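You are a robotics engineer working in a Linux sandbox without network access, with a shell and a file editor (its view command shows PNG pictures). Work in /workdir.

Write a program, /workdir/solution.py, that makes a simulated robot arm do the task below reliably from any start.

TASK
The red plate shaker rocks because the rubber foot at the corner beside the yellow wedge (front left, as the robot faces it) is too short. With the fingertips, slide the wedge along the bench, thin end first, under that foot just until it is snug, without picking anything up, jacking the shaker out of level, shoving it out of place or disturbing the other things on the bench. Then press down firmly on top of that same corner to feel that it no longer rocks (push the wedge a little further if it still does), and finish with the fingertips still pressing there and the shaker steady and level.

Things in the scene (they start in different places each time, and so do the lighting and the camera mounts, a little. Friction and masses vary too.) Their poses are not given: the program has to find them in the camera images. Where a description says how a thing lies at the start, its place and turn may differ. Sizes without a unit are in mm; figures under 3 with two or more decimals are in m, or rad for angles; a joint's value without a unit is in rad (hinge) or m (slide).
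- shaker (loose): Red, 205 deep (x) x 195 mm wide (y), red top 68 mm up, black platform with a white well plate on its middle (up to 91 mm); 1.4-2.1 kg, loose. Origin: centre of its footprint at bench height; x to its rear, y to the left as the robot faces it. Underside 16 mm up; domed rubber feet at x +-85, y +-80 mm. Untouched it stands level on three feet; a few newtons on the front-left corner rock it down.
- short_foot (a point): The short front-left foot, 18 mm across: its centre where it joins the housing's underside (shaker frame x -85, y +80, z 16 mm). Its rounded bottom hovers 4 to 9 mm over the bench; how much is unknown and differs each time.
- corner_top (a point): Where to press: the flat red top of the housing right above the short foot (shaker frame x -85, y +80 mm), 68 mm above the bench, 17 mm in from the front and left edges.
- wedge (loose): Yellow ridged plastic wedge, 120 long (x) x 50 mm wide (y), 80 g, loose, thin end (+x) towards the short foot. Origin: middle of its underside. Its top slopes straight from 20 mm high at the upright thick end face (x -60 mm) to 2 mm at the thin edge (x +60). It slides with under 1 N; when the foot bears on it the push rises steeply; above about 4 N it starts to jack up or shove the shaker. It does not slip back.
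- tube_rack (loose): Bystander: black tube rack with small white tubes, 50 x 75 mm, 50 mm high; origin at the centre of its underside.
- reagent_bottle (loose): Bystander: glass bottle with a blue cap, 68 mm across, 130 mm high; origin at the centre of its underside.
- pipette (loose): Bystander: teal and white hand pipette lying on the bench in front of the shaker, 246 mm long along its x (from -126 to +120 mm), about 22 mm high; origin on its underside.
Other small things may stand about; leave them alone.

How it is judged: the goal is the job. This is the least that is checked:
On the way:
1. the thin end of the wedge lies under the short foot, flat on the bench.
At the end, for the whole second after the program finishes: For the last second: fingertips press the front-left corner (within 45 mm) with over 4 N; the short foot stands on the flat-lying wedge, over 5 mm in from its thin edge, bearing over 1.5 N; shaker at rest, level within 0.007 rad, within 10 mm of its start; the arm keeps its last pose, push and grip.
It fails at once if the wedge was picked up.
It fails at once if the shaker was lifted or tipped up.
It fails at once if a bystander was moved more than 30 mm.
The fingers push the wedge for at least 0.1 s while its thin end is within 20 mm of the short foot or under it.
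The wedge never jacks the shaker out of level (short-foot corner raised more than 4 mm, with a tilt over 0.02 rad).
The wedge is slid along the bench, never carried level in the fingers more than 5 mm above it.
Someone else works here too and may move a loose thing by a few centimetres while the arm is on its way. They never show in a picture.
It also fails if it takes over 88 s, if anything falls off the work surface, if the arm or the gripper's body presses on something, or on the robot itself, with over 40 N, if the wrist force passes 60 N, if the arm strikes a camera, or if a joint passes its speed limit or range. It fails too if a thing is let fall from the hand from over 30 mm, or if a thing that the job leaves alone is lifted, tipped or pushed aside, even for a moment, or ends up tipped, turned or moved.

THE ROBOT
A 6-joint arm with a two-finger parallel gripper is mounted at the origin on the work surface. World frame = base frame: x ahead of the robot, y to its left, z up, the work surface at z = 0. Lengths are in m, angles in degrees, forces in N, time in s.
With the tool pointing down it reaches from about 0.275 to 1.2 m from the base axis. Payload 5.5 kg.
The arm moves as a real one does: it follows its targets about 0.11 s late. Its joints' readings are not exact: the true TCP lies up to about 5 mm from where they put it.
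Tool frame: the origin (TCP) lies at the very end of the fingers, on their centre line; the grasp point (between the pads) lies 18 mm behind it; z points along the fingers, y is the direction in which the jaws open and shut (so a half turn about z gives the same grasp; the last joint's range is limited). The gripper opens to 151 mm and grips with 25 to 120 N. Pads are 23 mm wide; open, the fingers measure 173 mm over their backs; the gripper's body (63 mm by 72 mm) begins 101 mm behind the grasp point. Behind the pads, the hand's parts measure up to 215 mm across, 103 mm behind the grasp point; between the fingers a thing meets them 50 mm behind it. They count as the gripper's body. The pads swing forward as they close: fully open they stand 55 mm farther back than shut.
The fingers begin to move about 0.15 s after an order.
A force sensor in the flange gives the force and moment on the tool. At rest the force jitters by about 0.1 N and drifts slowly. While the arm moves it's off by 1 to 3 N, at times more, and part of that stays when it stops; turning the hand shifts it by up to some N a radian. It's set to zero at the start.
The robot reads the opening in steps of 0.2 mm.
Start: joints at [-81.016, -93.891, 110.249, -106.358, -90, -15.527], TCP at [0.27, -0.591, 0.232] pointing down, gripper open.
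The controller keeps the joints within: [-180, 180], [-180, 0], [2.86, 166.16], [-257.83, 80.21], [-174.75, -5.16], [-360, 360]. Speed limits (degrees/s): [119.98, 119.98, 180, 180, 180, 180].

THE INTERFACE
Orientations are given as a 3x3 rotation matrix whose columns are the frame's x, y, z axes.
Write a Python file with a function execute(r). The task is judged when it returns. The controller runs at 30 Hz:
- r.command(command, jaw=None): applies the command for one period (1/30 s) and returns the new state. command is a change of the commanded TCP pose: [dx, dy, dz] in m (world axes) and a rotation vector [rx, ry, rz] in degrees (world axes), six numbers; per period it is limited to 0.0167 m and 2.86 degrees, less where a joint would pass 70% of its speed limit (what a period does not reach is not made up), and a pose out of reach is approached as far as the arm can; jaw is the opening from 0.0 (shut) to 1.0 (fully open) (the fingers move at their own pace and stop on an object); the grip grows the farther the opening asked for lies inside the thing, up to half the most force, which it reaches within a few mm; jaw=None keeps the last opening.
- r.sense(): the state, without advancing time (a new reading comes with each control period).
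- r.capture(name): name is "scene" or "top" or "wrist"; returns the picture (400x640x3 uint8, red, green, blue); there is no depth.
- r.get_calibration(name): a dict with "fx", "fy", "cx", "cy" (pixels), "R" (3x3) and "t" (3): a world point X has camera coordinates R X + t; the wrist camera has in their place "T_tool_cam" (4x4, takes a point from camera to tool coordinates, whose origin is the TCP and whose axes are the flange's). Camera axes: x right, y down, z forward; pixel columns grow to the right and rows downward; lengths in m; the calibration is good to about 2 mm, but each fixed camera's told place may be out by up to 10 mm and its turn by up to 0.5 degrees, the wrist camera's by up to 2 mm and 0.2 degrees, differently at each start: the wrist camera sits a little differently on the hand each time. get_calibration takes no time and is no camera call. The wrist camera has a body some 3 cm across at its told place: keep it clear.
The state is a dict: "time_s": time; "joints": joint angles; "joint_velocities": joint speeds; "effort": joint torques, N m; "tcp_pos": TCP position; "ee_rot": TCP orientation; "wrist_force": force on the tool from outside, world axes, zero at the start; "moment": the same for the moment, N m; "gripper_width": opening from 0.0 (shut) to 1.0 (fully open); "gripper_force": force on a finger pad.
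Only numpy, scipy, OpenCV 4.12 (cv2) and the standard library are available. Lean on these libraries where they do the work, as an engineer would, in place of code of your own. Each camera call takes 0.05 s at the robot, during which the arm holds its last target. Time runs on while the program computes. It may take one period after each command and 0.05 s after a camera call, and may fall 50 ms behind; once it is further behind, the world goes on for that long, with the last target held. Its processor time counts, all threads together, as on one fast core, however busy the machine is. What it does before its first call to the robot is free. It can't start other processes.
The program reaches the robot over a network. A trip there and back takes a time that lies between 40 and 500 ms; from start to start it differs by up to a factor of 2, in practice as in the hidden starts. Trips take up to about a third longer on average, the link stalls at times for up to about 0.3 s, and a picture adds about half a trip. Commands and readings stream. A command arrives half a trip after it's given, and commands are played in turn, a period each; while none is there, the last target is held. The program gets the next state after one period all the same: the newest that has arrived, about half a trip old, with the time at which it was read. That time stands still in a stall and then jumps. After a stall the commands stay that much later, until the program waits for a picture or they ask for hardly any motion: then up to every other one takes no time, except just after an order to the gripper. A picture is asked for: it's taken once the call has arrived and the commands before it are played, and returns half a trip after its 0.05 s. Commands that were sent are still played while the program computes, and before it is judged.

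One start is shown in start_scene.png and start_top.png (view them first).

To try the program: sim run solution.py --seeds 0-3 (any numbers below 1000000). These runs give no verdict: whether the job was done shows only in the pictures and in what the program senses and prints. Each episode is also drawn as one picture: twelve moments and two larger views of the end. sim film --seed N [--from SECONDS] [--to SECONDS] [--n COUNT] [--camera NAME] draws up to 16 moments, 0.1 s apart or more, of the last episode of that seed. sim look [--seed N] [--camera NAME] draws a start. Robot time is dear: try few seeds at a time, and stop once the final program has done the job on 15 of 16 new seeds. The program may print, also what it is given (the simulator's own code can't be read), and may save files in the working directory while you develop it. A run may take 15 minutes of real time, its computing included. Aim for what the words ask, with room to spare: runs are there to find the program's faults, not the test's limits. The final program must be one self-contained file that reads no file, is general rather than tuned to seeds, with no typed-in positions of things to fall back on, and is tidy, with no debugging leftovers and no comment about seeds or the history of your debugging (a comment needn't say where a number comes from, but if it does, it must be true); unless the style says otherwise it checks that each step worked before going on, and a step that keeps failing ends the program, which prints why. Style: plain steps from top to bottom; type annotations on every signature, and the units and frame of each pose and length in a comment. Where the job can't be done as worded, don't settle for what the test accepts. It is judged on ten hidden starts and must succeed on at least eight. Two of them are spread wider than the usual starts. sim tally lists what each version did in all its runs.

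View /workdir/start_scene.png

View /workdir/start_top.png

```bash
cd /workdir; ls -la; sim --help; sim run --help; sim look --help; sim film --help; nproc; python3 -V
```

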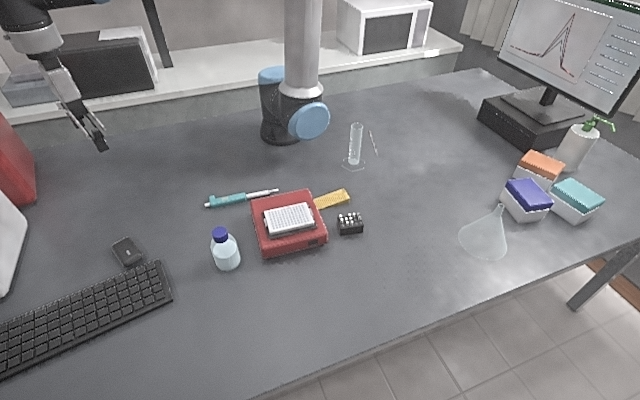

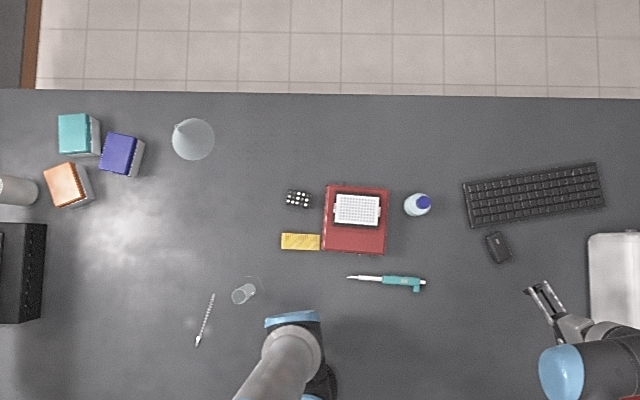

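```text
total 724
drwxr-xr-x  3 agent agent   4096 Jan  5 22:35 .
drwxr-xr-x 23 root  root    4096 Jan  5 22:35 ..
drwxr-xr-x  2 agent agent   4096 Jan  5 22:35 pics
-rw-r--r--  1 agent agent 367318 Jan  1  1970 start_scene.png
-rw-r--r--  1 agent agent 357970 Jan  1  1970 start_top.png
usage: sim [-h] {run,look,film,tally} ...

positional arguments:
  {run,look,film,tally}

options:
  -h, --help            show this help message and exit
usage: sim run [-h] [--seeds SEEDS] [--film] program

positional arguments:
  program

options:
  -h, --help     show this help message and exit
  --seeds SEEDS
  --film
usage: sim look [-h] [--seed SEED] [--camera CAMERA]

options:
  -h, --help       show this help message and exit
  --seed SEED
  --camera CAMERA
usage: sim film [-h] [--seed SEED] [--from START] [--to STOP] [--n N]
                [--camera CAMERA]

options:
  -h, --help       show this help message and exit
  --seed SEED
  --from START
  --to STOP
  --n N
  --camera CAMERA
4
Python 3.13.15
```

```bash
cd /workdir; for s in 0 1 2 3 4 5; do sim look --seed $s --camera top; done; sim look --seed 0 --camera wrist; ls pics; sim tally
```

```text
picture: /workdir/pics/look_1.png
picture: /workdir/pics/look_2.png
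picture: /workdir/pics/look_3.png
picture: /workdir/pics/look_4.png
picture: /workdir/pics/look_5.png
picture: /workdir/pics/look_6.png
picture: /workdir/pics/look_7.png
look_1.png
look_2.png
look_3.png
look_4.png
look_5.png
look_6.png
look_7.png
no runs yet
```

```bash
cd /workdir; python3 -c "
import cv2,numpy as np
im=[cv2.imread(f'pics/look_{i}.png') for i in range(1,8)]
print([i.shape for i in im])
cv2.imwrite('m.png',np.vstack([np.hstack(im[i:i+2]) for i in (0,2,4)]))"
```

View /workdir/m.png

View /workdir/pics/look_7.png

```text
[(400, 640, 3), (400, 640, 3), (400, 640, 3), (400, 640, 3), (400, 640, 3), (400, 640, 3), (400, 640, 3)]
```

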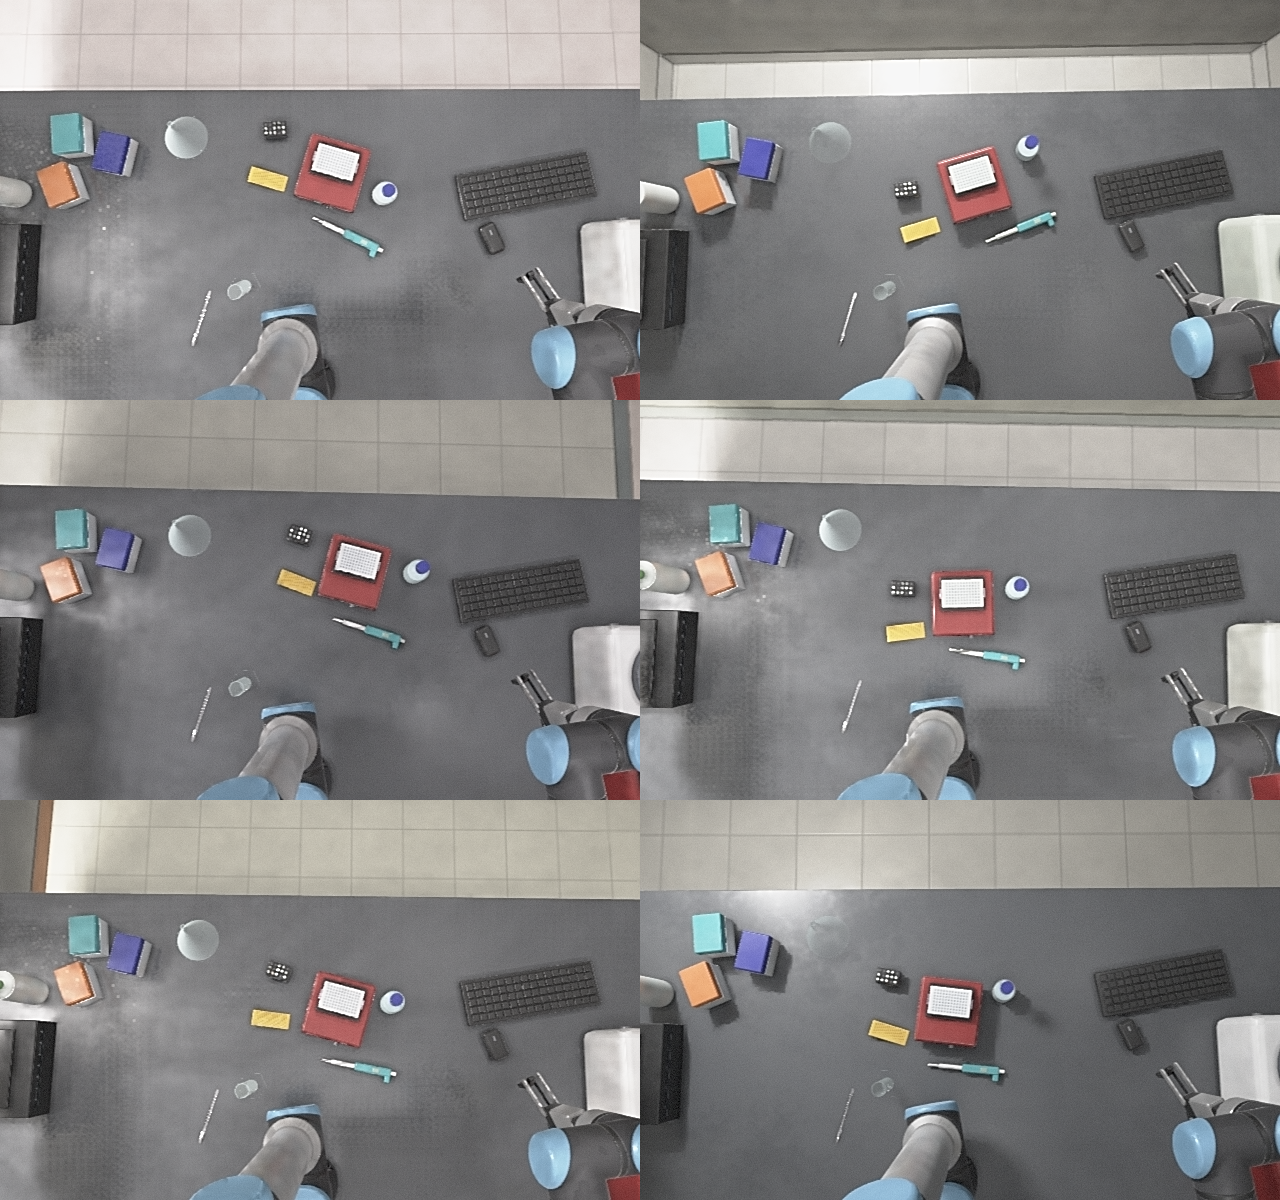

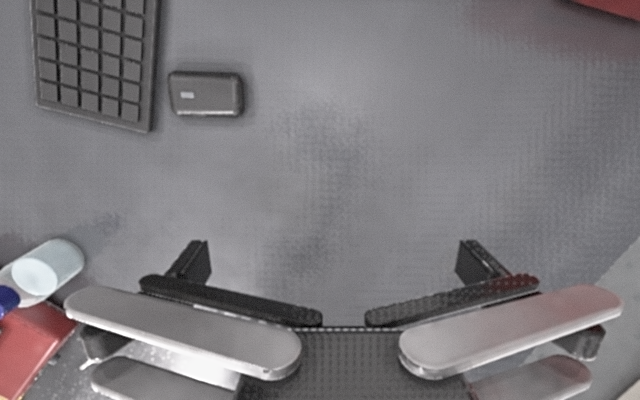

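```bash
cd /workdir; mkdir -p d; cat > p0.py <<'E'
import numpy as np, cv2, pickle
def execute(r):
    np.set_printoptions(precision=4,suppress=True)
    print(r.sense())
    for n in ('scene','top','wrist'): print(n,r.get_calibration(n))
    pickle.dump({n:(r.get_calibration(n),r.capture(n)) for n in ('scene','top','wrist')},open('d/p0.pkl','wb'))
    for i in range(60):
        s=r.command([0]*6,0.0)
        if i%6==0: print(s['time_s'],s['gripper_width'],s['tcp_pos'],s['wrist_force'],s['gripper_force'])
    cv2.imwrite('d/w.png',r.capture('wrist')[...,::-1])
E
sim run p0.py --seeds 0
```

View /workdir/d/w.png

```text
seed 0: ran (5.28 s)
  peaks (forces smoothed over 0.04 s; joint_speed as a share of its limit): {'wrist_N': 0.22, 'joint_speed': 0.0}
  printed:
    {'time_s': 0.0, 'joints': array([ -81.0164,  -93.8907,  110.2489, -106.3581,  -90.0001,  -15.5277]), 'joint_velocities': array([ 0.0986, -0.0523, -0.196 , -0.0722, -0.1314,  0.0094]), 'effort': array([  0.0126, -40.3749, -47.1692,  -4.5277,   0.0098,   0.0062]), 'tcp_pos': array([ 0.2697, -0.5914,  0.232 ]), 'ee_rot': array([[ 0.4149, -0.9099, -0.    ],
           [-0.9099, -0.4149,  0.    ],
           [-0.    ,  0.    , -1.    ]]), 'wrist_force': array([0., 0., 0.]), 'moment': array([-0.0001, -0.0009,  0.0005]), 'gripper_force': 0.0, 'gripper_width': 0.9994827586206897}
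    scene {'fx': 336.88201908170277, 'fy': 336.88201908170277, 'cx': 321.7346649063656, 'cy': 203.99369842818916, 'R': array([[ 0.3868,  0.9222,  0.0057],
           [ 0.6751, -0.279 , -0.683 ],
           [-0.6282,  0.268 , -0.7304]]), 't': array([-0.1794, -0.3307,  1.4305])}
    top {'fx': 412.0394768136714, 'fy': 412.0394768136714, 'cx': 320.08970356288563, 'cy': 204.48244459841533, 'R': array([[-0.0102, -0.9999,  0.0013],
           [-0.9959,  0.01  , -0.0904],
           [ 0.0903, -0.0022, -0.9959]]), 't': array([-0.0439,  0.5654,  1.2946])}
    wrist {'fx': 312.7083913829942, 'fy': 312.7083913829942, 'cx': 315.45998762966724, 'cy': 203.2662563227979, 'T_tool_cam': array([[-0.    , -0.9343, -0.3564,  0.099 ],
           [ 1.    ,  0.0003, -0.0008, -0.0101],
           [ 0.0008, -0.3564,  0.9343, -0.2245],
           [ 0.    ,  0.    ,  0.    ,  1.    ]])}
    1.3667 0.9994827586206897 [ 0.2697 -0.5914  0.232 ] [-0.1387  0.2507  0.1   ] 0.0
    1.5667 0.9994827586206897 [ 0.2697 -0.5914  0.232 ] [ 0.0334 -0.0628  0.0227] 0.0
    1.7417 0.9994827586206897 [ 0.2697 -0.5914  0.232 ] [-0.0038  0.0141  0.208 ] 0.0
    1.9583 0.8412068965517242 [ 0.2697 -0.5914  0.232 ] [ 0.0976 -0.0954 -0.0548] 0.0
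    2.15 0.6052586206896553 [ 0.2697 -0.5914  0.232 ] [ 0.1119  0.0569 -0.1656] 0.0
    2.3583 0.3751724137931035 [ 0.2697 -0.5914  0.232 ] [ 0.1055  0.1988 -0.2154] 0.0
    2.5667 0.1538793103448276 [ 0.2697 -0.5914  0.232 ] [ 0.1411 -0.0894 -0.0897] 0.0
    2.7667 0.0 [ 0.2697 -0.5914  0.232 ] [ 0.178   0.1996 -0.0538] 0.0
    2.95 0.0 [ 0.2697 -0.5914  0.232 ] [ 0.0667  0.055  -0.1336] 0.0
    3.1667 0.0 [ 0.2697 -0.5914  0.232 ] [-0.0625  0.0904 -0.2235] 0.0
seed 0 drawn, picture: /workdir/pics/film_1_0.png
1 run
```

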